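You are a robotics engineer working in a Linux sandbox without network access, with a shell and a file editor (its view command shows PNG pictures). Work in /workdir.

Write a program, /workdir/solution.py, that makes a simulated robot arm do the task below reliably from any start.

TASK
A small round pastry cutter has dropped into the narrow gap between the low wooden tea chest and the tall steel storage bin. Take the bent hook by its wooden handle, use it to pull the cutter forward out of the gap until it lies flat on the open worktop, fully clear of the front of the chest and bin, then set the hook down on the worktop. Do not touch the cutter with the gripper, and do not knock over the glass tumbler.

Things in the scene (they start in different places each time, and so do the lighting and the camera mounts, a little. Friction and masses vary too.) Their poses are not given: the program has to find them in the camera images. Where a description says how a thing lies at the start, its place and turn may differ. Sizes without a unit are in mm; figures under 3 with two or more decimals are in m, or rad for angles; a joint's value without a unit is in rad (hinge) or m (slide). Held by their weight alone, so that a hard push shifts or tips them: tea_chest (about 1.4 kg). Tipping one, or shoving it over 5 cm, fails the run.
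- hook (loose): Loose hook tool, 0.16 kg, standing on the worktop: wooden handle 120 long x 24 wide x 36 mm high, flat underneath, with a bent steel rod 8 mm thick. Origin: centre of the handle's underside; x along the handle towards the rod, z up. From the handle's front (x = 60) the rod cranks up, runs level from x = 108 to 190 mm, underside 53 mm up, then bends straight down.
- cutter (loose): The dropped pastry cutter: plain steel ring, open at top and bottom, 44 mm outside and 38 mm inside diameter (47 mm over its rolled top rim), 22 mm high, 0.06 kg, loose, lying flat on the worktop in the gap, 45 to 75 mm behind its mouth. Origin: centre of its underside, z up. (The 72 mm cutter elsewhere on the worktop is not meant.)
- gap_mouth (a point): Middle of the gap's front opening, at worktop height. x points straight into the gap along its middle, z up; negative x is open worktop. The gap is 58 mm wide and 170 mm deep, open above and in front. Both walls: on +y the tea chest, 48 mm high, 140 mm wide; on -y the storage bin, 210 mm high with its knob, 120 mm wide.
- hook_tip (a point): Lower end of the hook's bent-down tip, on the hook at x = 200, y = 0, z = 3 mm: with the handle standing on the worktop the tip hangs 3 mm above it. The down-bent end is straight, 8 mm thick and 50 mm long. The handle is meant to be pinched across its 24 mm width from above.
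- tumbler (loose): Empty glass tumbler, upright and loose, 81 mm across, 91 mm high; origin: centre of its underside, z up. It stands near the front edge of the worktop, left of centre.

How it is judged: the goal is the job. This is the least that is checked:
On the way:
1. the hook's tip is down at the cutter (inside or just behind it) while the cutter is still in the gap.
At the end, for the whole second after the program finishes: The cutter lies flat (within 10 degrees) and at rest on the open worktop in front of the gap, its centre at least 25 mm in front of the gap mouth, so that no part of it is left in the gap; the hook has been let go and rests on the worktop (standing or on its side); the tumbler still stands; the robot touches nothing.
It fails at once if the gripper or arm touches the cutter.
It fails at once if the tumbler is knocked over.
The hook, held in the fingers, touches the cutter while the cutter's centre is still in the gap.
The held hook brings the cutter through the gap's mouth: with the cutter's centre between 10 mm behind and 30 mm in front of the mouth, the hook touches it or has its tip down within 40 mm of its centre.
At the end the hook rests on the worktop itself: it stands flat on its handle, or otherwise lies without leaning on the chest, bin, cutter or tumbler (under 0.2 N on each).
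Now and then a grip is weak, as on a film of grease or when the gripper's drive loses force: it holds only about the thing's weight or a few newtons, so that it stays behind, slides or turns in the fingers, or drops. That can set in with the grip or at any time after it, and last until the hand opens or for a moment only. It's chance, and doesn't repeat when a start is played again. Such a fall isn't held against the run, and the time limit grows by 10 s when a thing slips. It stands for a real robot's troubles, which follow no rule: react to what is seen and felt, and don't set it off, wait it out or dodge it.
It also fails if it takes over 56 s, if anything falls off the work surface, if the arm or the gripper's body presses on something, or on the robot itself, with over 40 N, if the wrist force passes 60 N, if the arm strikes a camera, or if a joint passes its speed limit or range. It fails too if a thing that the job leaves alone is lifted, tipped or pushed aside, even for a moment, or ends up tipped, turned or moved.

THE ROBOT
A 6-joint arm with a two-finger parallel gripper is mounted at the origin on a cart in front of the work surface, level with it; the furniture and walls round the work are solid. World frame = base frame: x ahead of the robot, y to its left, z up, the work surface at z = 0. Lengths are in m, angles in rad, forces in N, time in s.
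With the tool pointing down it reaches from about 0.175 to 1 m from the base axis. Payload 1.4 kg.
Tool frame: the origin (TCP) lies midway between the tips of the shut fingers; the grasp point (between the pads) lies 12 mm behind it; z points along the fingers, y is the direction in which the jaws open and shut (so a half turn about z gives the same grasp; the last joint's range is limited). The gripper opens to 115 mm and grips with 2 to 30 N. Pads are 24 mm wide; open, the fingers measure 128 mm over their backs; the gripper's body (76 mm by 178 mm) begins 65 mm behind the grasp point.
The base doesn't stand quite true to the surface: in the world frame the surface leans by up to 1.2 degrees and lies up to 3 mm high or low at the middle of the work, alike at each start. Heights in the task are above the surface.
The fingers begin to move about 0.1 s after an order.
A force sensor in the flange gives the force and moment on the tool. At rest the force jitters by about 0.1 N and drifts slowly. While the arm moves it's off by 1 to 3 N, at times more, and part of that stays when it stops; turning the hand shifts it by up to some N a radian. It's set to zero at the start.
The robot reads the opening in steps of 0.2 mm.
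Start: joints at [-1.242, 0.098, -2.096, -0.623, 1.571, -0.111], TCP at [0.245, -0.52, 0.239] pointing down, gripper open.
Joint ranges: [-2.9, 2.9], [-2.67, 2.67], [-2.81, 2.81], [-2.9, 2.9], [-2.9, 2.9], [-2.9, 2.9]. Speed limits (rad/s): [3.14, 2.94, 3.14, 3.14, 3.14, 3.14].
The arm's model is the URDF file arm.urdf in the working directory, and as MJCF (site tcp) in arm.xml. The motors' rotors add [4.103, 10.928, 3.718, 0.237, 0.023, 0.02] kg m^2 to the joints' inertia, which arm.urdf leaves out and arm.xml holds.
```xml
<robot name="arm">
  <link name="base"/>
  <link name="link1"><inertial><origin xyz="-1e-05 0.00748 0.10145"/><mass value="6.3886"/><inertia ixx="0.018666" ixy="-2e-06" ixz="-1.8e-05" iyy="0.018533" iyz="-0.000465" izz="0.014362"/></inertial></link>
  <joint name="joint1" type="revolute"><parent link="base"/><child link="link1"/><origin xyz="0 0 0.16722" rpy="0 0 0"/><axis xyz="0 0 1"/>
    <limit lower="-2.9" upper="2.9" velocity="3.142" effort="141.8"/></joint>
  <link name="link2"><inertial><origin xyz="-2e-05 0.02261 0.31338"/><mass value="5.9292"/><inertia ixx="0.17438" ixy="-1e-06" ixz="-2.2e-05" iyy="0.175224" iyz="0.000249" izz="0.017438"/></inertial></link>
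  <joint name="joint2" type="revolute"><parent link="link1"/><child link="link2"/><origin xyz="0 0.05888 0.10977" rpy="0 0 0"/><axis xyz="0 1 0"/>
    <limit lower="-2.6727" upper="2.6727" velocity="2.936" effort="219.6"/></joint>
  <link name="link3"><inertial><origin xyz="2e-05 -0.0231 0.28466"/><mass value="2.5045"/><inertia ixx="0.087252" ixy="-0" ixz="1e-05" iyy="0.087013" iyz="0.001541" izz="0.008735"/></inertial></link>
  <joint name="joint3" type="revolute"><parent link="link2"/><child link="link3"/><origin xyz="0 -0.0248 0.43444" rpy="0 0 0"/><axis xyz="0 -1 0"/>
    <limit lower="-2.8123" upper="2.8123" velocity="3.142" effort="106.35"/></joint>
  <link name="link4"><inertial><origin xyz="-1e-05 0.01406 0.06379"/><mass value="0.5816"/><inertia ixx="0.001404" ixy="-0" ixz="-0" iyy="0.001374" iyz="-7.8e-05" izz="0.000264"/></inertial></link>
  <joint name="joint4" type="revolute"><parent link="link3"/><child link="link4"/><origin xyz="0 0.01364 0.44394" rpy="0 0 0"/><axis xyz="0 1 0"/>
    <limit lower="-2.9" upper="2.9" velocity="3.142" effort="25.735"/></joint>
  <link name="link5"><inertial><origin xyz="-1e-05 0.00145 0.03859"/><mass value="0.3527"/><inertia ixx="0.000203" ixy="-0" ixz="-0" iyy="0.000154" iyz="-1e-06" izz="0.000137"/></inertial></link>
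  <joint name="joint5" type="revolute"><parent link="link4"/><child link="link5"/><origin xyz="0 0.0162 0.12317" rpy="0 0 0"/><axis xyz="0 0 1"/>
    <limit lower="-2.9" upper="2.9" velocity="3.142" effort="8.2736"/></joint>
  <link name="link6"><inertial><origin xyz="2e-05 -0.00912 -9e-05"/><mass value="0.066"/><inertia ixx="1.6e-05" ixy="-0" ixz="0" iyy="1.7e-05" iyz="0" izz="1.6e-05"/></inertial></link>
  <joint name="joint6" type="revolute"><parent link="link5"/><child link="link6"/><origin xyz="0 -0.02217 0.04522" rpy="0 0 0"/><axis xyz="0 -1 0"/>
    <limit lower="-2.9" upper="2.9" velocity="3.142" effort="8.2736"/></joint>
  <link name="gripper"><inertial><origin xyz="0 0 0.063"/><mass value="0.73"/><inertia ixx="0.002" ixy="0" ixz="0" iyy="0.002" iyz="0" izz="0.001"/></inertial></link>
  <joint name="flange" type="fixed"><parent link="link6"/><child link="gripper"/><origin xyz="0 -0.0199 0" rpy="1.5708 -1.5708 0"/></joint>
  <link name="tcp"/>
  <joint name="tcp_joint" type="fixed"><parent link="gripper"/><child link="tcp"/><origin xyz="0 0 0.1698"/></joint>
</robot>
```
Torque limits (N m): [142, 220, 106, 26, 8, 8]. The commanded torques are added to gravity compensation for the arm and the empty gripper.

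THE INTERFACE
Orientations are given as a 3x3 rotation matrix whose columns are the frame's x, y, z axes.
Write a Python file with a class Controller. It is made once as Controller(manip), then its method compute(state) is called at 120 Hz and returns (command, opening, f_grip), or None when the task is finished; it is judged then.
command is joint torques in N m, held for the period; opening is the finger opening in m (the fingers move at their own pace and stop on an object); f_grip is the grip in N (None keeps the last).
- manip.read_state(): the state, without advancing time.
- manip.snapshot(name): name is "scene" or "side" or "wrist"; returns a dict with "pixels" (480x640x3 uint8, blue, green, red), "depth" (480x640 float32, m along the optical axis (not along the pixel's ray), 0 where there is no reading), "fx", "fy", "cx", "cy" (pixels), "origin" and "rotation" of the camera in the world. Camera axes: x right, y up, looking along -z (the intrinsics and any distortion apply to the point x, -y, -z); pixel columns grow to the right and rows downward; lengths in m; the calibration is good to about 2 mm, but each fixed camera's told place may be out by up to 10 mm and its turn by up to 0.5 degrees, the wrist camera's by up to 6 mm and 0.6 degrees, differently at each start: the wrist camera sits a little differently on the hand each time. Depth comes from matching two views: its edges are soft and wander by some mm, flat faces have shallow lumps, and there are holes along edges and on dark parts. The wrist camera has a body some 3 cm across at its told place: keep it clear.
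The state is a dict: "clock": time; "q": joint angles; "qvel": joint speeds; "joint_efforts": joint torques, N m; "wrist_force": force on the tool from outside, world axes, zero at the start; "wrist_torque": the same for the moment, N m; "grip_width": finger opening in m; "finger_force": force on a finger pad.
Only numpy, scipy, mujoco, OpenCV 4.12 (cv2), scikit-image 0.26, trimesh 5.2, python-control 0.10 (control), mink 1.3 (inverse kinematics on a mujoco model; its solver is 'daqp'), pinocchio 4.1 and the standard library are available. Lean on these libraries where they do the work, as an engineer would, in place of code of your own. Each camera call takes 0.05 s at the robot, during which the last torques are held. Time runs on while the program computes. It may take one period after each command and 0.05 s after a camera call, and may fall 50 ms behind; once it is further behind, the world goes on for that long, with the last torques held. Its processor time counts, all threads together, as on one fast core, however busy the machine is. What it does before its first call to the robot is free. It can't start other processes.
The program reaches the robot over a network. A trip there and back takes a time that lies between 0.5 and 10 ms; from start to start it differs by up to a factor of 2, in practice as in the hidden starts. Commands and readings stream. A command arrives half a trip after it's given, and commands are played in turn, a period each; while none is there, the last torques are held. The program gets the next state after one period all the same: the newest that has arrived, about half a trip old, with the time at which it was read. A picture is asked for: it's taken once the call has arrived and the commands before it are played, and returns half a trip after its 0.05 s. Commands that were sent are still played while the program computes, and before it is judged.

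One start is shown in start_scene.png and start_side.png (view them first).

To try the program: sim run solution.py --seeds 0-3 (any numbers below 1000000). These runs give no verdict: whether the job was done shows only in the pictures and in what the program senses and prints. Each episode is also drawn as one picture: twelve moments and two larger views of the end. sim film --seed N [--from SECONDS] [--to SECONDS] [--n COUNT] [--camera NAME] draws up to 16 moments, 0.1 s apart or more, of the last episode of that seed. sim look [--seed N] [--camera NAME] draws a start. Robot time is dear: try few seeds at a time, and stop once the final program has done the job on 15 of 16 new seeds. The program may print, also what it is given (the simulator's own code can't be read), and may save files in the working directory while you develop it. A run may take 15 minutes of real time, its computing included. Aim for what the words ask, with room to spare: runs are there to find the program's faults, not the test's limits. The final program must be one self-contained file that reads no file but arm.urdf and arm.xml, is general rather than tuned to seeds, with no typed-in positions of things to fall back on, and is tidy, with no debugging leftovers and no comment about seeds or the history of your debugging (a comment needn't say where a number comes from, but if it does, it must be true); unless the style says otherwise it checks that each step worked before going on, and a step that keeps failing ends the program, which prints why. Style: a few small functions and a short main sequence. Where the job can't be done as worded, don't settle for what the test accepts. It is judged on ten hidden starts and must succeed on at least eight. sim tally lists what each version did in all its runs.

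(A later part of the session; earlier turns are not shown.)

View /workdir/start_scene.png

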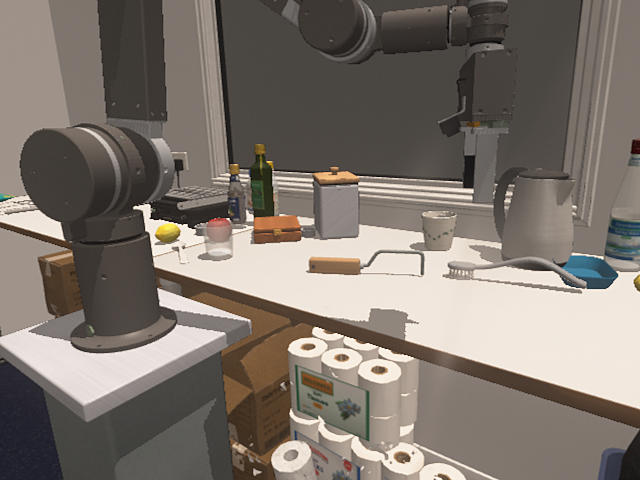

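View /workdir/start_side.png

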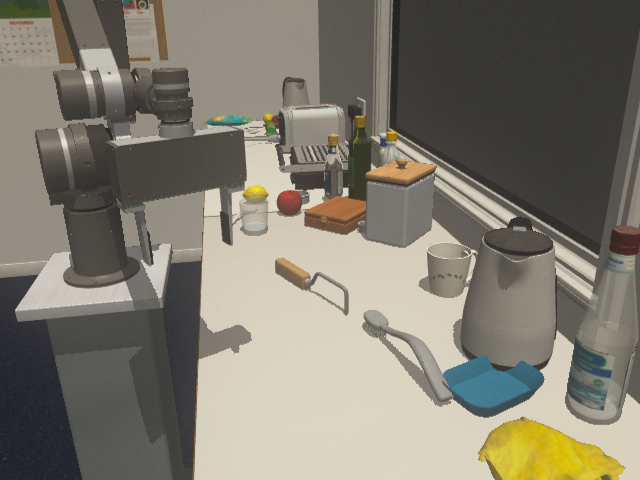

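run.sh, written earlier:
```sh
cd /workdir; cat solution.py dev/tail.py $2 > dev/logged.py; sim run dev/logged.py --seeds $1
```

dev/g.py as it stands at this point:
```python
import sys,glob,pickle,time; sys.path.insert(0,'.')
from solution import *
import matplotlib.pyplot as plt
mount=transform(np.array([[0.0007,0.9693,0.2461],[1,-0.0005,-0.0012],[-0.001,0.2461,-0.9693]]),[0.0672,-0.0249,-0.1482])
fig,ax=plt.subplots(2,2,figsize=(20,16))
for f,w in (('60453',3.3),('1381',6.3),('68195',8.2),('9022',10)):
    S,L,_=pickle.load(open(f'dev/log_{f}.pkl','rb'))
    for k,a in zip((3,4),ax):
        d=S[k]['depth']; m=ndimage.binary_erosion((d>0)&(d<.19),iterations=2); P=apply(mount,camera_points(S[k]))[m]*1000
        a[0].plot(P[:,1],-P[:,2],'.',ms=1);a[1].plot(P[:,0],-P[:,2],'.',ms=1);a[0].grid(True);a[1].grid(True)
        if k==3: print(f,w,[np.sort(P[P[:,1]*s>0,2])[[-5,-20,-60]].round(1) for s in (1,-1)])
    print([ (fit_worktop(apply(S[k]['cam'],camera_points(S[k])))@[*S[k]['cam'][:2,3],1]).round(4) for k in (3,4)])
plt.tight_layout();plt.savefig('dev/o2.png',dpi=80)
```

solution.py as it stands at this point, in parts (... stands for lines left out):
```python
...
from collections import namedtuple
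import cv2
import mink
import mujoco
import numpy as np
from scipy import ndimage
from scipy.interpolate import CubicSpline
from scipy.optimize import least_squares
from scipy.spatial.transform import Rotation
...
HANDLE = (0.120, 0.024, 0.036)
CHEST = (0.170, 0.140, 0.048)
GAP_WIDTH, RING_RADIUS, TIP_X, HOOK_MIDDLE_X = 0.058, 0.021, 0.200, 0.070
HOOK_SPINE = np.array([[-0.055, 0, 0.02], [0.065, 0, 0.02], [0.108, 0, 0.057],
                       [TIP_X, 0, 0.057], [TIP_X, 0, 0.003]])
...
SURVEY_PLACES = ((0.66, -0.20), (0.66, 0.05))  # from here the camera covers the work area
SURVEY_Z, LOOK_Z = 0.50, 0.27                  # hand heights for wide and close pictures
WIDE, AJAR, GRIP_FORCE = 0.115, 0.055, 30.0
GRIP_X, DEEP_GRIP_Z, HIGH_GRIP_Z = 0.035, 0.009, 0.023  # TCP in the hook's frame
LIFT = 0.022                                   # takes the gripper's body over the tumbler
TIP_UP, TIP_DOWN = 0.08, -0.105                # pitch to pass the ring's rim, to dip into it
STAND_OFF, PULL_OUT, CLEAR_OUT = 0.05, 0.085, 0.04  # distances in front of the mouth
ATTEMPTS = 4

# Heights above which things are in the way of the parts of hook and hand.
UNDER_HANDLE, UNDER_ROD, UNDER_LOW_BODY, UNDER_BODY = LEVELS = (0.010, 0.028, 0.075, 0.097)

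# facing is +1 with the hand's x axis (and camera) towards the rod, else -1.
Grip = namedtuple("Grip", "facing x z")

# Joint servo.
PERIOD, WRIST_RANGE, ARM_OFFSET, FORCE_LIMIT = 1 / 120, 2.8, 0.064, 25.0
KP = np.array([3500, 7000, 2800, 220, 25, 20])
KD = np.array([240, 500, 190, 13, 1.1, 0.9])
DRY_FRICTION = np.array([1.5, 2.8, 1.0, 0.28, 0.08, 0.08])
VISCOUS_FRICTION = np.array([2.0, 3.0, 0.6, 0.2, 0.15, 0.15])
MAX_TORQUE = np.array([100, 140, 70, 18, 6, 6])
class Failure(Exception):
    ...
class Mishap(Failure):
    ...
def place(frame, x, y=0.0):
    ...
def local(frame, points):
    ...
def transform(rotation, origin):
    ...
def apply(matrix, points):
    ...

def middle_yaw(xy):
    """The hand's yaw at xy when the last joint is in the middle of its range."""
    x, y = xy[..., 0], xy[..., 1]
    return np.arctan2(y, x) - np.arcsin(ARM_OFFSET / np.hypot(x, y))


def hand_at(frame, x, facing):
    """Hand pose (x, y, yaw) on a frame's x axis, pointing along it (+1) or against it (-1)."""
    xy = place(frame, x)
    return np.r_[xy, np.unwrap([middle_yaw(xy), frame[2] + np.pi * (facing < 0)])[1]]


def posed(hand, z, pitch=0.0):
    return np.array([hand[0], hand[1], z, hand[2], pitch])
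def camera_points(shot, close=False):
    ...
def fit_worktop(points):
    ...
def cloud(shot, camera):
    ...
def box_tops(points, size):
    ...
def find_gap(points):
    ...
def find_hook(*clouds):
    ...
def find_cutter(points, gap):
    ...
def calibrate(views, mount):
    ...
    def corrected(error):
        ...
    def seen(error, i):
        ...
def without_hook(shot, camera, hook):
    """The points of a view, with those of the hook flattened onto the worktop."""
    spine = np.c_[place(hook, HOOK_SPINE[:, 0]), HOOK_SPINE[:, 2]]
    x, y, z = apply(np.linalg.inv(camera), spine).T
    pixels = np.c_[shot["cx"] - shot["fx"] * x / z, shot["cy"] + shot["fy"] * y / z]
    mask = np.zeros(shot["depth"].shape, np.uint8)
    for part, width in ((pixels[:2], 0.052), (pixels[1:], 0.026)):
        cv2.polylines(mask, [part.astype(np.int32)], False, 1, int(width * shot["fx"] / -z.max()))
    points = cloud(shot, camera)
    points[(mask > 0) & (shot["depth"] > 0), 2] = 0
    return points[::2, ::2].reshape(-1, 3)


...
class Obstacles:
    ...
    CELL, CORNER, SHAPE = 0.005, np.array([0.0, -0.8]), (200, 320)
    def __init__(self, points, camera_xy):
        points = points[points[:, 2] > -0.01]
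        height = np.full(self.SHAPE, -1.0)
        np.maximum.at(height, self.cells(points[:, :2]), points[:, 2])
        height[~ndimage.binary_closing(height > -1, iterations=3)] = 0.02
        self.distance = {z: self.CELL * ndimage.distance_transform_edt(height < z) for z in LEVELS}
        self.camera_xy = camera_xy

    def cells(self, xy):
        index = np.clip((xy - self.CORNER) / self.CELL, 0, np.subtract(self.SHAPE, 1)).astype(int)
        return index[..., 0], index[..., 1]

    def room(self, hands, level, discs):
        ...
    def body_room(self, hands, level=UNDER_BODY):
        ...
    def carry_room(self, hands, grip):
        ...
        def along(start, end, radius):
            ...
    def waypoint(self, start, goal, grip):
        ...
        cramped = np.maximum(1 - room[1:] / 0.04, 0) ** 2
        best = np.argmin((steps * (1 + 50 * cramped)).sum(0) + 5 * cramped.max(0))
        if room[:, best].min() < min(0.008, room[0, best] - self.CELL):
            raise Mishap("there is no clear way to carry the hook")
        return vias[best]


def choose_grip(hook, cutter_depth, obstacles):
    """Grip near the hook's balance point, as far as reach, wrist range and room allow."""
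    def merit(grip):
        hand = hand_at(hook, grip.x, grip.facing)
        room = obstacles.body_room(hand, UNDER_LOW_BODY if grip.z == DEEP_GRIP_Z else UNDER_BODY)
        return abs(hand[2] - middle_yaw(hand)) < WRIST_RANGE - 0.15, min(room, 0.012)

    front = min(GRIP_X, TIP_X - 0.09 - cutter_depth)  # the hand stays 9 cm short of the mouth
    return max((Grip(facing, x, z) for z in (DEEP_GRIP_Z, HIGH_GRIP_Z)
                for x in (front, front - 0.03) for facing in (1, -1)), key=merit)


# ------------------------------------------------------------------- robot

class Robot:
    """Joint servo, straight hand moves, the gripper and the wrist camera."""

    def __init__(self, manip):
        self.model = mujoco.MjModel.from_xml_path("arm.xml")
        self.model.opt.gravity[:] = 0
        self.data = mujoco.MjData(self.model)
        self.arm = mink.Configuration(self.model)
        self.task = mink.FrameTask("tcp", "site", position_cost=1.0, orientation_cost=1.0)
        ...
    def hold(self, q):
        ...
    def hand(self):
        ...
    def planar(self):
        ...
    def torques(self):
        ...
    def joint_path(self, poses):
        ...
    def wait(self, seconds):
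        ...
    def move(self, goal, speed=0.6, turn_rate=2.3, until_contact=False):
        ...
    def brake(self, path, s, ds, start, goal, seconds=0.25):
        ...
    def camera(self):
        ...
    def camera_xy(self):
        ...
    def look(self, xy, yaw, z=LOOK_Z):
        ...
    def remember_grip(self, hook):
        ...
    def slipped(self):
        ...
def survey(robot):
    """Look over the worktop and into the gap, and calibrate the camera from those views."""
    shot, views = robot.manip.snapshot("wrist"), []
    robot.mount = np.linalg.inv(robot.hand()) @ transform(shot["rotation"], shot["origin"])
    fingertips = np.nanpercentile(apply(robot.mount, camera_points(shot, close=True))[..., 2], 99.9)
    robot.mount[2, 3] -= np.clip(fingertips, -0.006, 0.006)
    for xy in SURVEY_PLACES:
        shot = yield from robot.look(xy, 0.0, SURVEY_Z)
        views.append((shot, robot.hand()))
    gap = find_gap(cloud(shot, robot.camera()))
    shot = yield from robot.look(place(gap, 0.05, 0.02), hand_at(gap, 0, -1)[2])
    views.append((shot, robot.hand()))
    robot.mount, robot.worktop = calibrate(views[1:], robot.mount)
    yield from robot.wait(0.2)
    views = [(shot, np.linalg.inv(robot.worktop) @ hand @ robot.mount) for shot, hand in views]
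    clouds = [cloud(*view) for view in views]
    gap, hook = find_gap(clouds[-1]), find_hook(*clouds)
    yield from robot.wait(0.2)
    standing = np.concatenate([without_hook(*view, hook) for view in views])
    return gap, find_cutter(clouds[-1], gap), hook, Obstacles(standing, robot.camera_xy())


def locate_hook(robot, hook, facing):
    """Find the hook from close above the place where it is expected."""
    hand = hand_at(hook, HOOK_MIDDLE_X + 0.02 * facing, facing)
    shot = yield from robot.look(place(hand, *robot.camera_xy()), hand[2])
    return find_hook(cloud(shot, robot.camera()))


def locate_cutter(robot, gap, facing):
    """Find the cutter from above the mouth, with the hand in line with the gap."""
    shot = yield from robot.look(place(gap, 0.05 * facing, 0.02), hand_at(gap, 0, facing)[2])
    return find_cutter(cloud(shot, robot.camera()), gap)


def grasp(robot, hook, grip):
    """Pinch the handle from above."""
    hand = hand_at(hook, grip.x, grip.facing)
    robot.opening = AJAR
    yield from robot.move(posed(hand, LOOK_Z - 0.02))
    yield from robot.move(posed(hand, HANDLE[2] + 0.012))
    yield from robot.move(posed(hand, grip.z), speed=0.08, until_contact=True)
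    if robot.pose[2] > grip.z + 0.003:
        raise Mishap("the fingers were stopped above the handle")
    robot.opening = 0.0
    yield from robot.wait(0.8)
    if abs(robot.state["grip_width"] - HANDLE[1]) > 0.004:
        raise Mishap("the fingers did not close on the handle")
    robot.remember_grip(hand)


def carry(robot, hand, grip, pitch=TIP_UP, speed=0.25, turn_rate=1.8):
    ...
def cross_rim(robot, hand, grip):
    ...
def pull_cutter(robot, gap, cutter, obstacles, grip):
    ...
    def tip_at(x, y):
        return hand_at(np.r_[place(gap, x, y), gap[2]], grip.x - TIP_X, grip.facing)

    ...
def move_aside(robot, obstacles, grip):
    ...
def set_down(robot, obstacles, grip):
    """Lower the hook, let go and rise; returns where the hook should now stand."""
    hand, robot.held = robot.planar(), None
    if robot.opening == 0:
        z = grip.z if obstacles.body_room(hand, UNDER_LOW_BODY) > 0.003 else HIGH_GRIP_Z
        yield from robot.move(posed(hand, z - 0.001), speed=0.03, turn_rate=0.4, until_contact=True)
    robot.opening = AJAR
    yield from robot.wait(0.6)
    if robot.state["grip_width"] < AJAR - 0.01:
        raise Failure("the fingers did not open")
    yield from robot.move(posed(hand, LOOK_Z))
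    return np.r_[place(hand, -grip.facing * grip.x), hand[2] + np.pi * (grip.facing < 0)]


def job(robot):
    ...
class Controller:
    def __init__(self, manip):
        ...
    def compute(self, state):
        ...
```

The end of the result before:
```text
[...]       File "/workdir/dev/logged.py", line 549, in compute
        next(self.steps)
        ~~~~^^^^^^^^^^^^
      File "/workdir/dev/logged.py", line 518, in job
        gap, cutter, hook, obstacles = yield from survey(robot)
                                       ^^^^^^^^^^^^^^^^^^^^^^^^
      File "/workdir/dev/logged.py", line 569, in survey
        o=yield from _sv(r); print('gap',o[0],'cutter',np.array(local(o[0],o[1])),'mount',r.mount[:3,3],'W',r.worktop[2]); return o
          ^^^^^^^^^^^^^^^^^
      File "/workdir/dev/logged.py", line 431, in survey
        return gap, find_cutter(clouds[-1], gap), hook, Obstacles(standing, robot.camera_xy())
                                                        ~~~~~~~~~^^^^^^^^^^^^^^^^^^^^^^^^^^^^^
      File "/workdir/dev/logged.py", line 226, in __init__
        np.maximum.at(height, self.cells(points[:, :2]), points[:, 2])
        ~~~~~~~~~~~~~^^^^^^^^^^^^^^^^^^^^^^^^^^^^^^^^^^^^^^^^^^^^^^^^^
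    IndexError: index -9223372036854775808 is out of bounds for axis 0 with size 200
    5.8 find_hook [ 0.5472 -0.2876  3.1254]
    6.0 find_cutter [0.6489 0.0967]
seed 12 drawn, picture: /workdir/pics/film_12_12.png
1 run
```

```bash
cd /workdir; sed -i 's/points\[(mask > 0) & (shot\["depth"\] > 0), 2\] = 0/points[..., 2] *= mask == 0/' solution.py; grep -n "mask == 0" solution.py; sh dev/run.sh 12
```

```text
213:    points[..., 2] *= mask == 0
seed 12: ran (29.5 s, 0.05 s of it while the program computed)
  peaks (forces smoothed over 0.04 s; joint_speed as a share of its limit): {'wrist_N': 3.1, 'joint_speed': 0.72}
  printed:
    5.8 find_hook [ 0.5472 -0.2876  3.1254]
    6.0 find_cutter [0.6489 0.0967]
    gap [0.6067 0.0584 0.7545] cutter [ 0.057 -0.001] mount [ 0.0624 -0.0254 -0.1439] W [-0.0073  0.0076  0.9999  0.0055]
    6.0 choose_grip Grip(facing=1, x=0.035, z=0.009)
    7.8 find_hook [ 0.5484 -0.2902  3.1239]
    7.8 choose_grip Grip(facing=1, x=0.035, z=0.009)
    11.2 pull_cutter 
    path [ 0.5134 -0.2896 -3.1592] [ 0.4021 -0.1096  0.1022] [ 0.4507 -0.0896  0.7545] room 0.061 0.039
    21.3 move_aside 
    23.0 set_down 
    27.0 find_cutter [0.5514 0.0077]
    28.1 find_hook [ 0.4399 -0.1803  0.7578]
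    Done: the cutter lies 75 mm in front of the gap, the hook beside it.
    slip none dev/log_9022.pkl
seed 12 drawn, picture: /workdir/pics/film_13_12.png
1 run
```

```bash
cd /workdir; sim film --seed 12 --from 15 --to 24 --n 9 --camera scene; cat > dev/p.py <<'E'
import pickle,sys,numpy as np,matplotlib.pyplot as plt
S,L,D=pickle.load(open(f'dev/log_{sys.argv[1]}.pkl','rb'))
f,a=plt.subplots(6,figsize=(16,14));t=L[:,0]
a[0].plot(t,L[:,1:7]);a[0].legend('123456');a[1].plot(t,L[:,7:10]);a[2].plot(t,L[:,10:13]);a[3].plot(t,L[:,13]*1000,t,L[:,14]);a[4].plot(t,L[:,[15,16,17,19]]);a[5].imshow(np.hstack([np.minimum(d,.05)[::-1,::-1] for d in D[0].values()]))
plt.tight_layout();plt.savefig('dev/o2.png')
E
python dev/p.py 9022; ls -t pics | head -1
```

View /workdir/dev/o2.png

```text
picture: /workdir/pics/part_1_12.png
part_1_12.png
```

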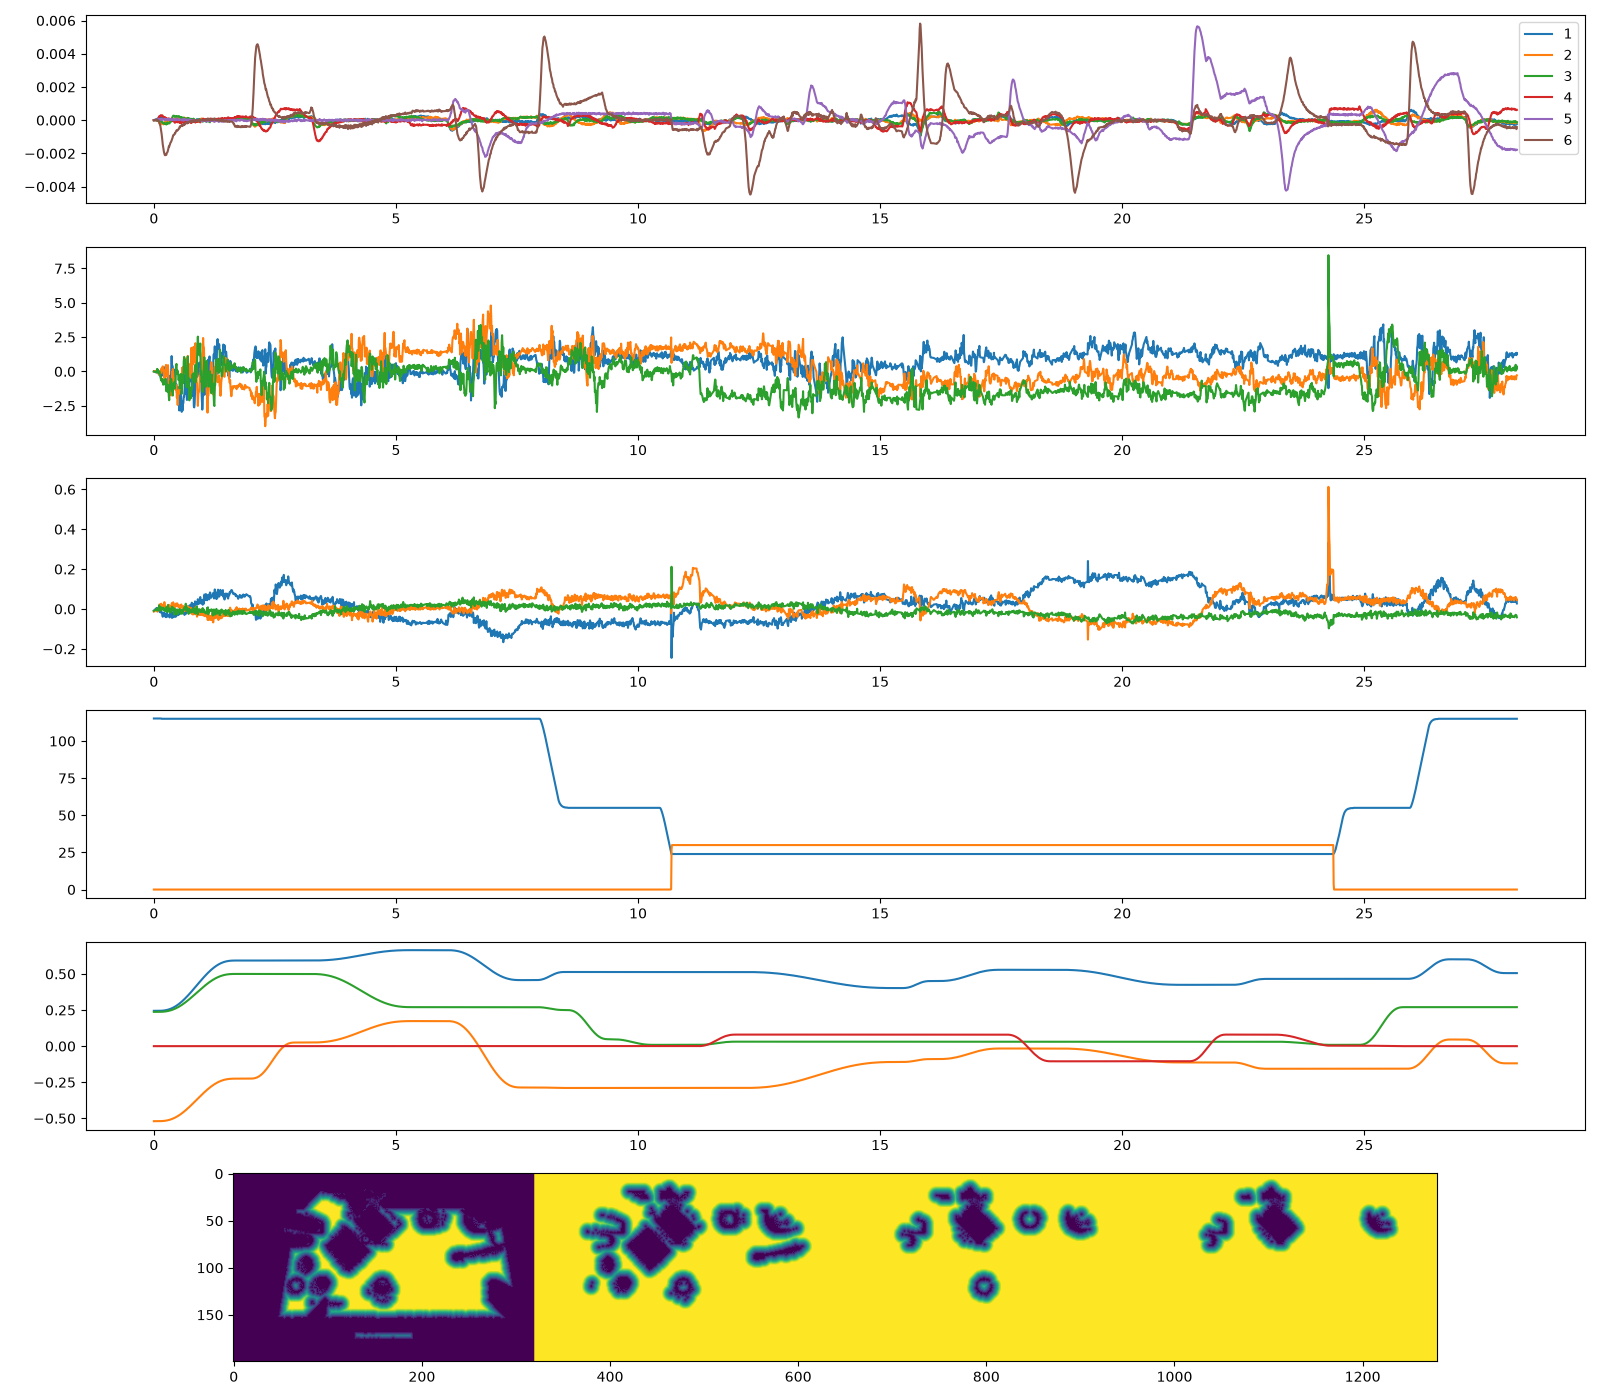

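View /workdir/pics/part_1_12.png

```bash
cd /workdir; for s in 5 9 15; do sh dev/run.sh $s; done
```

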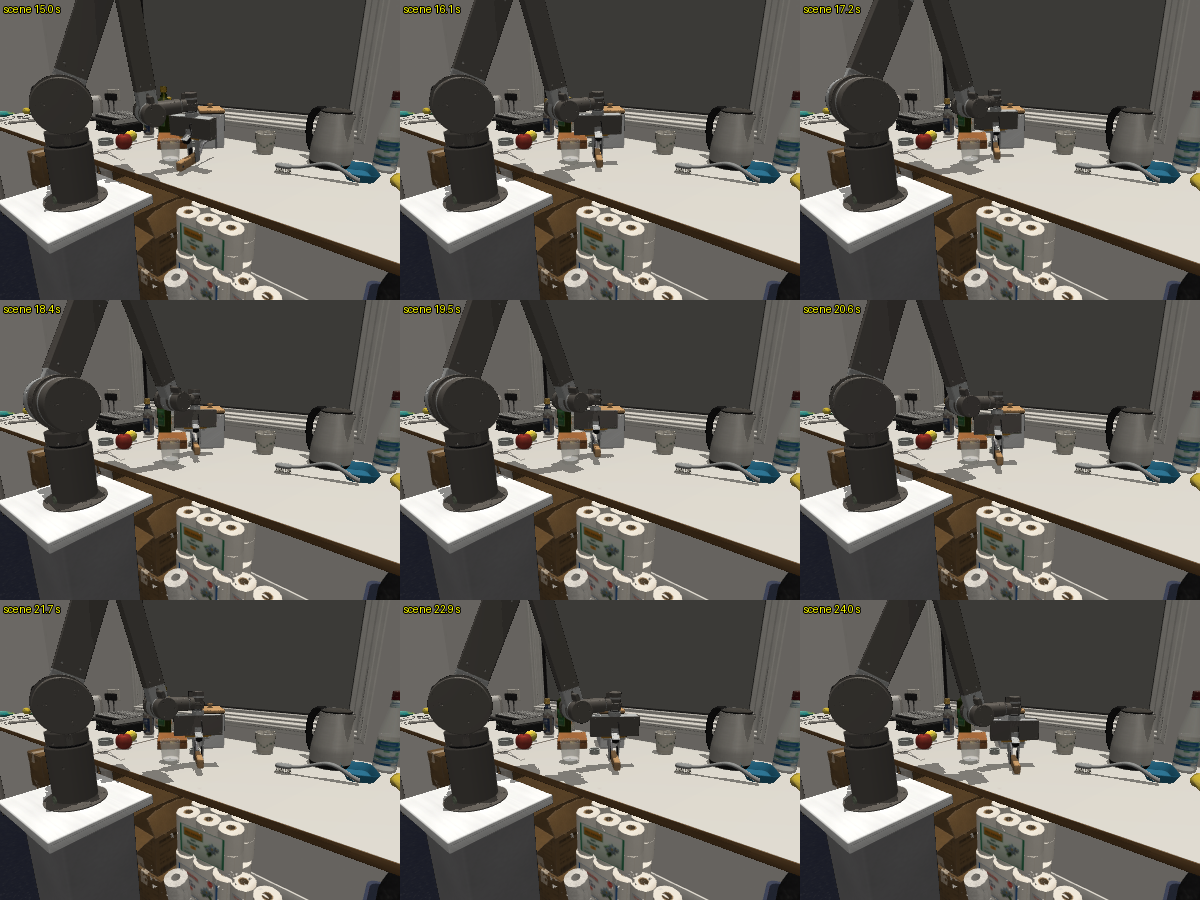

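```text
seed 5: ran (27.53 s, 0.06 s of it while the program computed)
  peaks (forces smoothed over 0.04 s; joint_speed as a share of its limit): {'wrist_N': 3.35, 'joint_speed': 0.72}
  printed:
    5.6 find_hook [ 0.5727 -0.1145 -1.6744]
    5.8 find_cutter [0.6607 0.0144]
    gap [ 0.6267 -0.018   0.7823] cutter [ 0.047 -0.001] mount [ 0.061  -0.0263 -0.1488] W [-0.0073  0.0078  0.9999  0.004 ]
    5.8 choose_grip Grip(facing=1, x=0.035, z=0.009)
    7.2 find_hook [ 0.5725 -0.1152 -1.6737]
    7.2 choose_grip Grip(facing=1, x=0.035, z=0.009)
    10.5 pull_cutter 
    path [ 0.5689 -0.15   -1.6737] [ 0.4419 -0.2001  0.373 ] [ 0.4749 -0.1703  0.7823] room 0.039 0.039
    19.3 move_aside 
    21.0 set_down 
    25.0 find_cutter [ 0.5742 -0.0688]
    26.2 find_hook [ 0.3813 -0.1772  0.786 ]
    Done: the cutter lies 73 mm in front of the gap, the hook beside it.
    slip none dev/log_60453.pkl
seed 5 drawn, picture: /workdir/pics/film_14_5.png
1 run
seed 9: ran (29.06 s, 0.05 s of it while the program computed)
  peaks (forces smoothed over 0.04 s; joint_speed as a share of its limit): {'wrist_N': 3.72, 'joint_speed': 0.72}
  printed:
    5.6 find_hook [ 0.5941 -0.1331 -2.6542]
    5.8 find_cutter [0.6934 0.0644]
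    gap [0.6541 0.0101 0.9   ] cutter [0.067 0.003] mount [ 0.0664 -0.027  -0.1464] W [-0.0073  0.0075  0.9999  0.0046]
    5.8 choose_grip Grip(facing=1, x=0.035, z=0.009)
    7.2 find_hook [ 0.594  -0.1323 -2.6482]
    7.2 choose_grip Grip(facing=1, x=0.035, z=0.009)
    10.5 pull_cutter 
    path [ 0.5631 -0.1489 -2.6482] [ 0.4606 -0.1527  0.3086] [ 0.5181 -0.1565  0.9   ] room 0.050 0.045
    20.8 move_aside 
    22.6 set_down 
    26.6 find_cutter [ 0.6095 -0.0477]
    27.7 find_hook [ 0.4301 -0.1761  0.8975]
    Done: the cutter lies 73 mm in front of the gap, the hook beside it.
    slip none dev/log_1381.pkl
seed 9 drawn, picture: /workdir/pics/film_15_9.png
1 run
seed 15: ran (29.21 s, 0.05 s of it while the program computed)
  peaks (forces smoothed over 0.04 s; joint_speed as a share of its limit): {'wrist_N': 3.09, 'joint_speed': 0.73}
  printed:
    5.8 find_hook [ 0.5015 -0.0092 -1.0071]
    6.0 find_cutter [0.6082 0.1079]
    gap [0.5608 0.0693 0.7332] cutter [ 0.061 -0.003] mount [ 0.0628 -0.0205 -0.1439] W [-0.0073  0.0076  0.9999  0.0039]
    6.0 choose_grip Grip(facing=1, x=0.0050000000000000044, z=0.023)
    7.8 find_hook [ 0.5025 -0.0081 -1.0109]
    7.8 choose_grip Grip(facing=1, x=0.035, z=0.009)
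    11.2 pull_cutter 
    path [ 0.5211 -0.0378 -1.0109] [ 0.3421 -0.1773  0.7332] [ 0.4031 -0.0768  0.7332] room -0.007 -0.007
    21.0 move_aside 
    22.7 set_down 
    26.7 find_cutter [0.5059 0.0212]
    27.9 find_hook [ 0.3896 -0.1655  0.7388]
    Done: the cutter lies 73 mm in front of the gap, the hook beside it.
    slip none dev/log_68195.pkl
seed 15 drawn, picture: /workdir/pics/film_16_15.png
1 run
```

```bash
cd /workdir; cat > dev/m.py <<'E'
import sys,pickle; sys.path.insert(0,'.')
from solution import *
import matplotlib.pyplot as plt
S,L,D=pickle.load(open(f'dev/log_{sys.argv[1]}.pkl','rb'))
O=Obstacles.__new__(Obstacles);O.distance=D[0];O.camera_xy=np.array([.063,.02])
h=find_hook(cloud(S[4],S[4]['cam']))
for x in (.035,.005,-.025):
  for f in (1,-1):
    H=hand_at(h,x,f);print(x,f,O.body_room(H),O.body_room(H,UNDER_LOW_BODY),O.carry_room(H,Grip(f,x,0)))
fig,a=plt.subplots(2,3,figsize=(18,12));a=a.ravel()
for b,z in zip(a,O.distance):
    b.imshow(O.distance[z]>0,extent=(-.8,.8,0,1),origin='lower');b.set_xlim(.3,-.3);b.set_ylim(.2,.8)
    l=place(h,np.array([-.06,.2]));b.plot(l[:,1],l[:,0],'r');l=place(h,.035+np.array([1,1,-1,-1,1])*.038,np.array([1,-1,-1,1,1])*.089);b.plot(l[:,1],l[:,0],'r')
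a[4].imshow(S[3]['pixels'][...,::-1]);a[5].imshow(S[4]['pixels'][...,::-1])
plt.tight_layout();plt.savefig('dev/o2.png',dpi=80)
E
python dev/m.py 68195; sim tally | tail -3
```

View /workdir/dev/o2.png

```text
0.035 1 -0.006972243622680056 -0.006972243622680056 -0.006972243622680056
0.035 -1 -0.006972243622680056 -0.006972243622680056 -0.006972243622680056
0.005 1 -0.006972243622680056 -0.015000000000000001 -0.006972243622680056
0.005 -1 -0.006972243622680056 -0.015000000000000001 -0.006972243622680056
-0.025 1 0.0 0.0 0.0
-0.025 -1 0.0 0.0 0.0
version 6, dev/logged.py: 1 runs, on seeds 12; peak wrist force 1 N, highest fall 0 mm, largest shift of a thing to be left alone 0 mm
version 7, dev/logged.py: 4 runs, on seeds 5,9,12,15; peak wrist force 4 N, highest fall 0 mm, largest shift of a thing to be left alone 0 mm
The program as it stands hasn't run.
```

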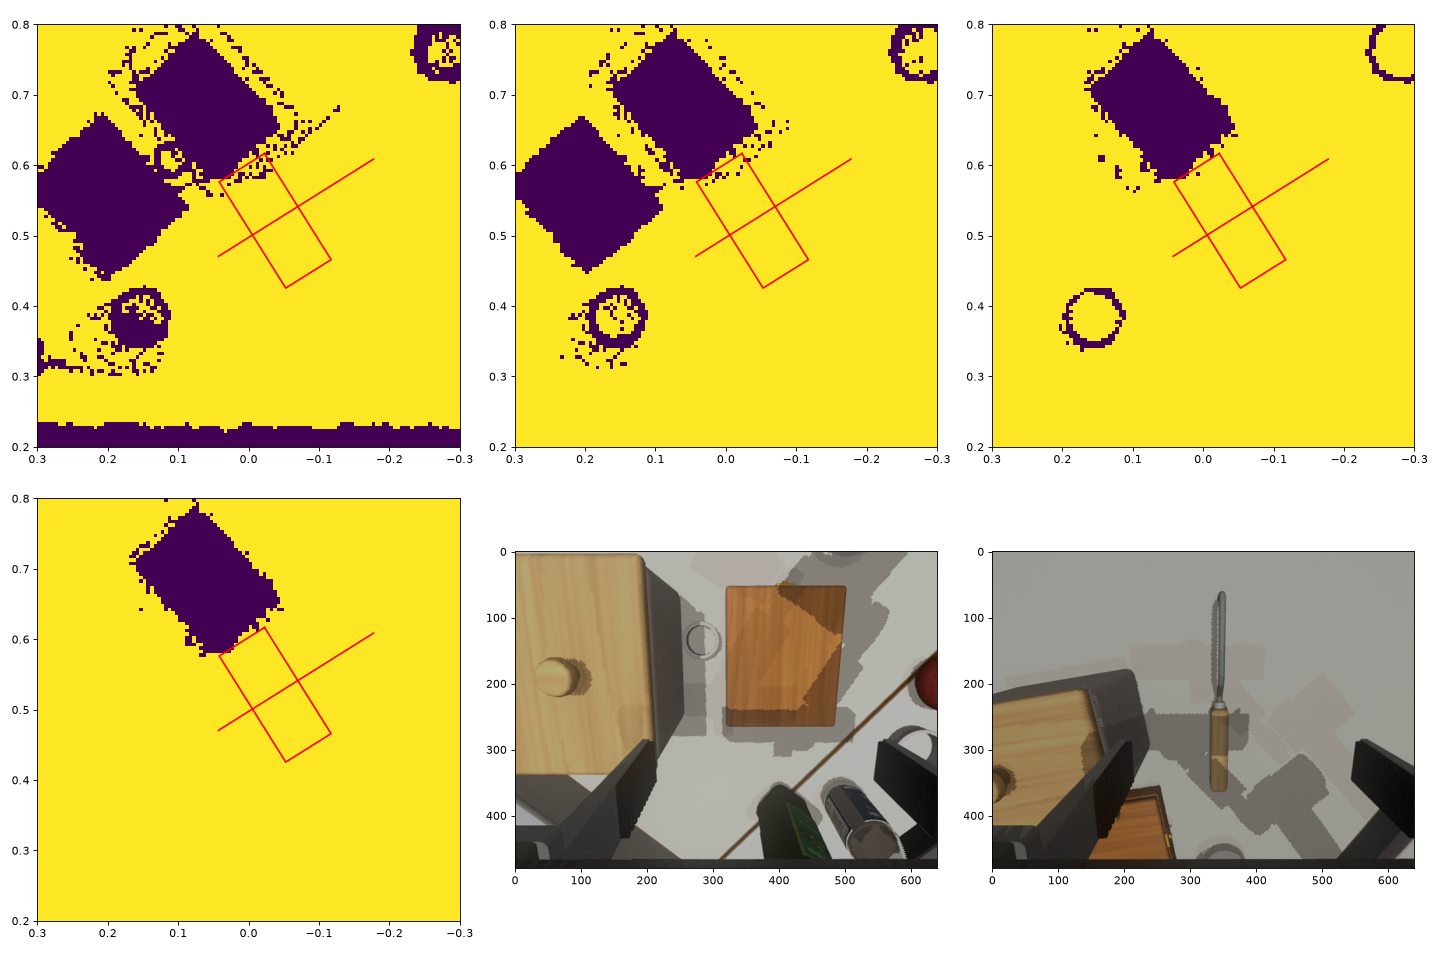

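```bash
cd /workdir; python - <<'E'
s=open('solution.py').read()
def between(a,b,new):
    global s
    i=s.index(a); j=s.index(b,i); s=s[:i]+new+s[j:]
def rep(a,b):
    global s
    assert s.count(a)==1,a; s=s.replace(a,b)
rep('''else -1.
Grip = namedtuple("Grip", "facing x z")''','''else -1.
# With y other than 0 the hand comes down off-centre and a finger slides the handle over.
Grip = namedtuple("Grip", "facing x y z")''')
between('        points = points[points[:, 2] > -0.01]','        self.camera_xy = camera_xy','''        points = points[points[:, 2] > -0.01]
        cells = np.ravel_multi_index(self.cells(points[:, :2]), self.SHAPE)

        def filled(z):
            counts = np.bincount(cells[points[:, 2] > z], minlength=np.prod(self.SHAPE))
            return counts.reshape(self.SHAPE) >= 5  # fewer are strays from soft depth edges

        blocked = {z: filled(z) for z in LEVELS}
        blocked[UNDER_HANDLE] |= ~ndimage.binary_closing(filled(-0.01), iterations=3)
        self.distance = {z: self.CELL * ndimage.distance_transform_edt(~blocked[z]) for z in LEVELS}
''')
rep('return points[::2, ::2].reshape(-1, 3)','return points.reshape(-1, 3)')
between('def choose_grip','# ------------------------------------------------------------------- robot','''def choose_grip(hook, cutter_depth, obstacles):
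    """Grip deep and near the handle's front, as far as reach, wrist range and room allow."""
    def room(grip):
        hand = hand_at(hook, grip.x, grip.y, grip.facing)
        if abs(hand[2] - middle_yaw(hand)) > WRIST_RANGE - 0.15:
            return -1
        level = UNDER_LOW_BODY if grip.z == DEEP_GRIP_Z else UNDER_BODY
        return min(obstacles.body_room(hand, level), obstacles.carry_room(hand, grip), 0.012)

    front = min(GRIP_X, TIP_X - 0.09 - cutter_depth)  # the hand stays 9 cm short of the mouth
    grip = max((Grip(facing, x, y, z) for z in (DEEP_GRIP_Z, HIGH_GRIP_Z) for x in (front, front - 0.03)
                for y in (0, 0.02, -0.02, 0.036, -0.036) for facing in (1, -1)), key=room)
    if room(grip) < -0.007:
        raise Failure("there is no room for the hand at the hook's handle")
    return grip


''')
rep('''def hand_at(frame, x, facing):
    """Hand pose (x, y, yaw) on a frame's x axis, pointing along it (+1) or against it (-1)."""
    xy = place(frame, x)''','''def hand_at(frame, x, y, facing):
    """Hand pose (x, y, yaw) at a point of a frame, along its x axis (+1) or against it (-1)."""
    xy = place(frame, x, y)''')
rep('hand_at(gap, 0, -1)','hand_at(gap, 0, 0, -1)')
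rep('hand_at(gap, 0, facing)','hand_at(gap, 0, 0, facing)')
rep('0.02 * facing, facing)','0.02 * facing, 0, facing)')
rep('hand_at(np.r_[place(gap, x, y), gap[2]], grip.x - TIP_X, grip.facing)','hand_at(gap, x + grip.x - TIP_X, y, grip.facing)')
rep('''    hand = hand_at(hook, grip.x, grip.facing)
    robot.opening = AJAR''','''    hand = hand_at(hook, grip.x, grip.y, grip.facing)
    robot.opening = min(AJAR + 2 * abs(grip.y), WIDE)''')
rep('robot.wait(0.8)','robot.wait(0.7 + 15 * abs(grip.y))')
rep('''    robot.opening = AJAR
    yield from robot.wait(0.6)''','''    robot.opening = max(robot.opening, AJAR)
    yield from robot.wait(0.6)''')
rep('''    return gap, find_cutter(clouds[-1], gap), hook''','''    yield from robot.wait(0.1)
    return gap, find_cutter(clouds[-1], gap), hook''')
open('solution.py','w').write(s)
E
cat > dev/m.py <<'E'
import sys,pickle,time; sys.path.insert(0,'.')
from solution import *
import matplotlib.pyplot as plt
fig,A=plt.subplots(2,4,figsize=(20,10))
for f,a in zip(sys.argv[1:],A):
  S,L,D=pickle.load(open(f'dev/log_{f}.pkl','rb'))
  h=find_hook(cloud(S[4],S[4]['cam']));t=time.process_time()
  O=Obstacles(np.concatenate([without_hook(s,s['cam'],h) for s in S[1:4]]),np.array([.063,.02]));t1=time.process_time()
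  print(choose_grip(h,.06,O),t1-t,time.process_time()-t1)
  for b,z in zip(a,O.distance):
    b.imshow(O.distance[z]>0,extent=(-.8,.8,0,1),origin='lower');b.set_xlim(.3,-.5);b.set_ylim(.2,.9)
plt.tight_layout();plt.savefig('dev/o2.png',dpi=80)
E
python dev/m.py 68195 9022 && sh dev/run.sh 15
```

View /workdir/dev/o2.png

```text
Grip(facing=1, x=0.035, y=-0.02, z=0.009) 0.08467851500000001 0.00747640599999988
Grip(facing=1, x=0.035, y=0, z=0.009) 0.055999072999999955 0.007487256000000109
seed 15: ran (28.71 s, 0.05 s of it while the program computed)
  peaks (forces smoothed over 0.04 s; joint_speed as a share of its limit): {'wrist_N': 2.88, 'joint_speed': 0.73}
  printed:
    5.8 find_hook [ 0.5015 -0.0092 -1.0071]
    6.1 find_cutter [0.6082 0.1079]
    gap [0.5608 0.0693 0.7332] cutter [ 0.061 -0.003] mount [ 0.0628 -0.0205 -0.1439] W [-0.0073  0.0076  0.9999  0.0039]
    6.1 choose_grip Grip(facing=1, x=0.035, y=-0.02, z=0.009)
    7.9 find_hook [ 0.5024 -0.0087 -1.0085]
    7.9 choose_grip Grip(facing=1, x=0.035, y=-0.02, z=0.009)
    11.5 pull_cutter 
    path [ 0.5042 -0.0489 -1.0085] [ 0.3736 -0.1829  0.1526] [ 0.4031 -0.0768  0.7332] room 0.013 0.013
    20.5 move_aside 
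    22.2 set_down 
    26.2 find_cutter [0.5043 0.017 ]
    27.4 find_hook [ 0.3865 -0.1679  0.7309]
    Done: the cutter lies 77 mm in front of the gap, the hook beside it.
    slip none dev/log_68195.pkl
seed 15 drawn, picture: /workdir/pics/film_17_15.png
1 run
```

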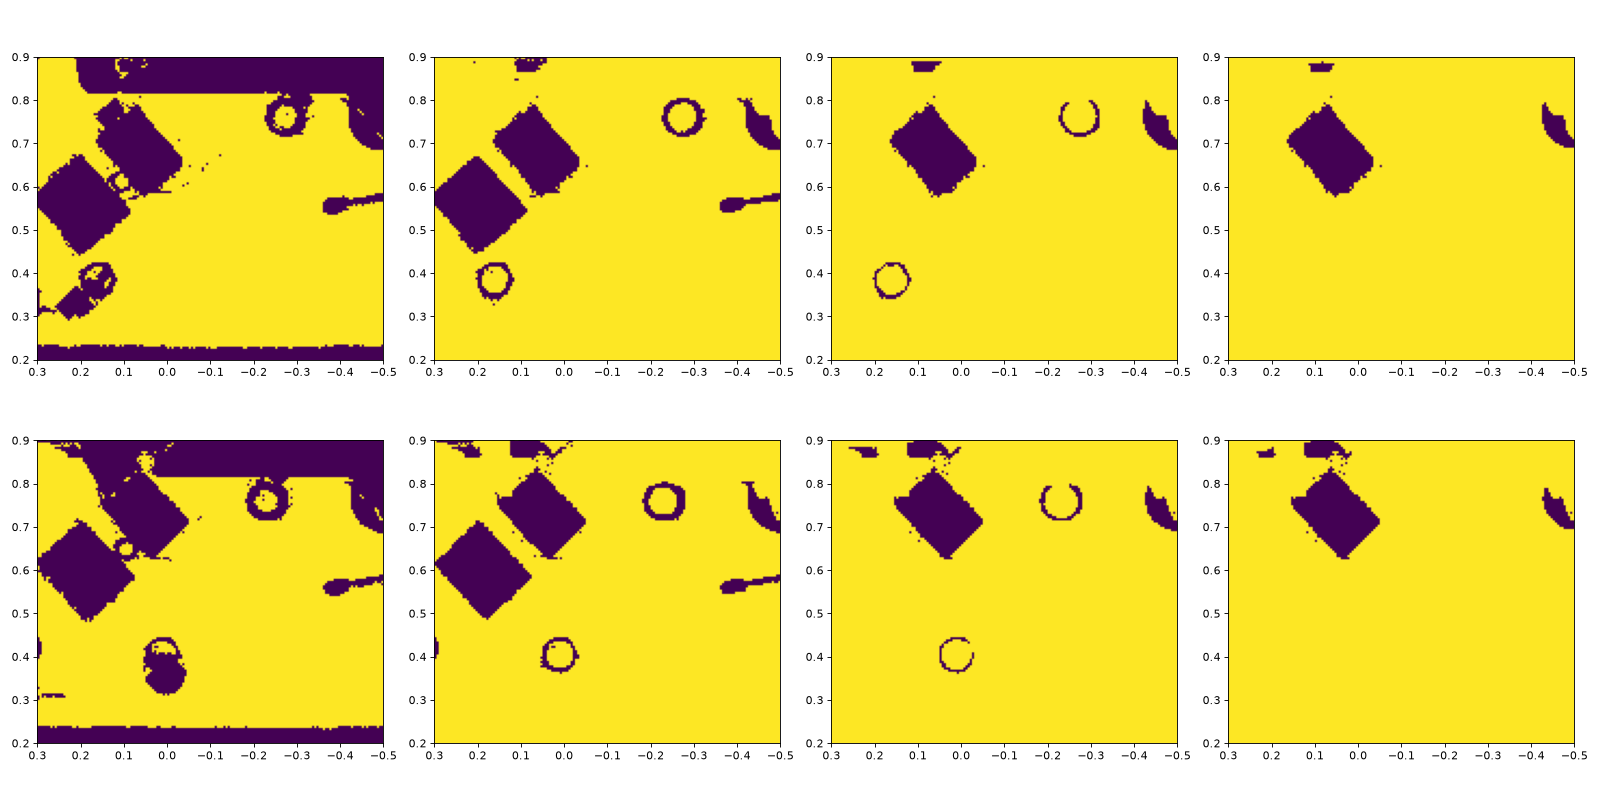

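```bash
cd /workdir; python - <<'E'
s=open('solution.py').read()
def rep(a,b):
    global s
    assert s.count(a)==1,a; s=s.replace(a,b)
rep('''        return min(obstacles.body_room(hand, level), obstacles.carry_room(hand, grip), 0.012)
''','''        fingers = [(0, side * opening_for(grip) / 2, 0.012) for side in (-1, 1)]
        return min(obstacles.body_room(hand, level), obstacles.room(hand, UNDER_ROD, fingers),
                   obstacles.carry_room(hand, grip), 0.012)
''')
rep('def choose_grip','''def opening_for(grip):
    return min(AJAR + 2 * abs(grip.y), WIDE)


def choose_grip''')
rep('robot.opening = min(AJAR + 2 * abs(grip.y), WIDE)','robot.opening = opening_for(grip)')
open('solution.py','w').write(s)
for name,n,dt in (('turn',2,1.0),('in',4,.55),('pull',6,1.0)):
    open(f'dev/f_{name}.py','w').write(f'''
_n=[0,1e9]; _cy=carry
def carry(r,*a,**k):
    _n[0]+=1
    if _n[0]=={n}: _n[1]=r.state['clock']+{dt}; print('loosen at',_n[1])
    return _cy(r,*a,**k)
_C2=Controller
class Controller(_C2):
    def compute(s,st):
        o=super().compute(st)
        if o and st['clock']>_n[1]:
            if o[1]>0: _n[1]=1e9
            else: return o[0],0.0245,2.0
        return o
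''')
E
sh dev/run.sh 1 dev/f_turn.py; sh dev/run.sh 0 dev/f_in.py; sh dev/run.sh 12 dev/f_pull.py
```

```text
seed 1: ran (38.66 s)
  peaks (forces smoothed over 0.04 s; joint_speed as a share of its limit): {'wrist_N': 3.37, 'joint_speed': 0.73}
  printed:
    5.5 find_hook [ 0.4845 -0.2954  1.4756]
    5.8 find_cutter [0.5787 0.0345]
    gap [ 0.5457 -0.0095  0.946 ] cutter [ 0.055 -0.001] mount [ 0.0671 -0.0224 -0.1463] W [-0.0072  0.0077  0.9999  0.0045]
    5.8 choose_grip Grip(facing=1, x=0.035, y=0, z=0.009)
    9.6 find_hook [ 0.4825 -0.2963  1.4751]
    9.6 choose_grip Grip(facing=1, x=0.035, y=0, z=0.009)
    12.8 pull_cutter 
    path [ 0.4858 -0.2615  1.4751] [ 0.4533 -0.223   1.2106] [ 0.4207 -0.1845  0.946 ] room 0.056 0.050
    loosen at 14.7
    At 15.3 s the hook slipped in the fingers; letting go to look again.
    15.3 set_down 
    19.4 find_cutter [0.5742 0.0352]
    20.5 find_hook [ 0.4003 -0.2123  0.9786]
    20.5 choose_grip Grip(facing=1, x=0.035, y=0, z=0.009)
    23.7 pull_cutter 
    path [ 0.4198 -0.1833  0.9786] [ 0.4187 -0.1827  0.9623] [ 0.4175 -0.1821  0.946 ] room 0.053 0.053
    30.4 move_aside 
    32.2 set_down 
    36.2 find_cutter [ 0.5022 -0.0681]
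    37.3 find_hook [ 0.4265 -0.2757  0.9544]
    Done: the cutter lies 73 mm in front of the gap, the hook beside it.
    slip [0.02, 0.02, 0.02, 0.02, 0.01, 0.06, 0.99, 0.02, 0.02, 0.02, 0.02, 0.02, 0.02, 0.02, 0.01, 0.02, 0.02, 0.02, 0.01, 0.01, 0.02, 0.02, 0.02, 0.02, 0.02, 0.02, 0.02, 0.02, 0.02, 0.01, 0.02, 0.02, 0.02, 0.01, 0.02, 0.02, 0.01] dev/log_72585.pkl
seed 1 drawn, picture: /workdir/pics/film_18_1.png
1 run
seed 0: ran (42.8 s, 0.05 s of it while the program computed)
  peaks (forces smoothed over 0.04 s; joint_speed as a share of its limit): {'wrist_N': 3.76, 'joint_speed': 0.73}
  printed:
    5.8 find_hook [ 0.5469 -0.1258 -0.9079]
    6.0 find_cutter [0.6305 0.0774]
    gap [0.5793 0.0281 0.7248] cutter [0.071 0.003] mount [ 0.0683 -0.0285 -0.1466] W [-0.0073  0.0077  0.9999  0.0048]
    6.0 choose_grip Grip(facing=1, x=0.035, y=0, z=0.009)
    8.1 find_hook [ 0.5469 -0.1256 -0.9001]
    8.1 choose_grip Grip(facing=1, x=0.035, y=0, z=0.009)
    11.3 pull_cutter 
    path [ 0.5686 -0.153  -0.9001] [ 0.3725 -0.2526  0.454 ] [ 0.4164 -0.1123  0.7248] room 0.020 0.020
    loosen at 15.9
    At 17.8 s the hook slipped in the fingers; letting go to look again.
    17.8 set_down 
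    22.0 find_cutter [0.6291 0.0789]
    23.0 find_hook [ 0.4257 -0.1036  0.73  ]
    23.0 choose_grip Grip(facing=1, x=0.035, y=0, z=0.009)
    26.1 pull_cutter 
    path [ 0.4518 -0.0803  0.73  ] [ 0.3534 -0.1755  0.7274] [ 0.415  -0.1108  0.7248] room 0.021 0.021
    34.6 move_aside 
    36.3 set_down 
    40.3 find_cutter [ 0.5268 -0.0198]
    41.5 find_hook [ 0.4058 -0.2056  0.7258]
    Done: the cutter lies 71 mm in front of the gap, the hook beside it.
    slip [0.01, 0.01, 0.01, 0.01, 0.01, 0.01, 0.01, 0.01, 0.01, 0.01, 0.01, 0.01, 0.01, 0.01, 0.01, 0.02, 0.96, 0.01, 0.02, 0.01, 0.01, 0.01, 0.01, 0.02, 0.01, 0.01, 0.01, 0.02, 0.01, 0.01, 0.01, 0.02, 0.01, 0.01, 0.01, 0.02, 0.01, 0.01, 0.01, 0.01, 0.01, 0.01, 0.01, 0.01, 0.01, 0.01, 0.02, 0.02, 0.01, 0.01, 0.01, 0.01, 0.01] dev/log_48273.pkl
seed 0 drawn, picture: /workdir/pics/film_19_0.png
1 run
seed 12: ran (49.87 s, 0.1 s of it while the program computed)
  peaks (forces smoothed over 0.04 s; joint_speed as a share of its limit): {'wrist_N': 3.58, 'joint_speed': 0.72}
  printed:
    5.8 find_hook [ 0.5472 -0.2876  3.1254]
    6.1 find_cutter [0.6489 0.0967]
    gap [0.6067 0.0584 0.7545] cutter [ 0.057 -0.001] mount [ 0.0624 -0.0254 -0.1439] W [-0.0073  0.0076  0.9999  0.0055]
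    6.1 choose_grip Grip(facing=1, x=0.035, y=0, z=0.009)
    7.9 find_hook [ 0.5481 -0.2898  3.1265]
    7.9 choose_grip Grip(facing=1, x=0.035, y=0, z=0.009)
    11.2 pull_cutter 
    path [ 0.5131 -0.2893 -3.1567] [ 0.4019 -0.1494 -0.5492] [ 0.4507 -0.0896  0.7545] room 0.062 0.041
    loosen at 19.55
    At 20.1 s the hook slipped in the fingers; letting go to look again.
    20.1 set_down 
    23.3 find_cutter [0.6227 0.072 ]
    24.3 find_hook [ 0.4661 -0.074   0.7406]
    24.3 choose_grip Grip(facing=1, x=0.035, y=0, z=0.023)
    27.2 pull_cutter 
    path [ 0.492  -0.0504  0.7406] [ 0.3914 -0.11    0.7476] [ 0.4507 -0.0896  0.7545] room 0.010 0.010
    At 27.8 s the hook slipped in the fingers; letting go to look again.
    27.8 set_down 
    31.2 find_cutter [0.6227 0.072 ]
    32.1 find_hook [ 0.4658 -0.0736  0.7442]
    32.1 choose_grip Grip(facing=1, x=0.035, y=0, z=0.023)
    35.0 pull_cutter 
    path [ 0.4915 -0.0499  0.7442] [ 0.3911 -0.1097  0.7442] [ 0.4507 -0.0896  0.7545] room 0.010 0.010
    41.7 move_aside 
    43.4 set_down 
    47.4 find_cutter [0.5527 0.0063]
    48.5 find_hook [ 0.4394 -0.1804  0.7525]
    Done: the cutter lies 75 mm in front of the gap, the hook beside it.
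    slip [0.01, 0.01, 0.01, 0.01, 0.01, 0.01, 0.02, 0.01, 0.01, 0.01, 0.01, 0.01, 0.01, 0.01, 0.01, 0.01, 0.01, 0.01, 0.01, 0.01, 0.01, 0.01, 0.01, 0.01, 0.01, 0.01, 0.02, 0.01, 0.01, 0.98, 0.97, 0.01, 0.01, 0.01, 0.01, 0.01, 0.01, 0.01, 0.01, 0.01, 0.01, 0.01, 0.01, 0.01, 0.01, 0.01, 0.01, 0.02, 0.01, 0.01, 0.01, 0.01, 0.01, 0.01, 0.01, 0.01, 0.01, 0.01, 0.01, 0.01] dev/log_9022.pkl
seed 12 drawn, picture: /workdir/pics/film_20_12.png
1 run
```

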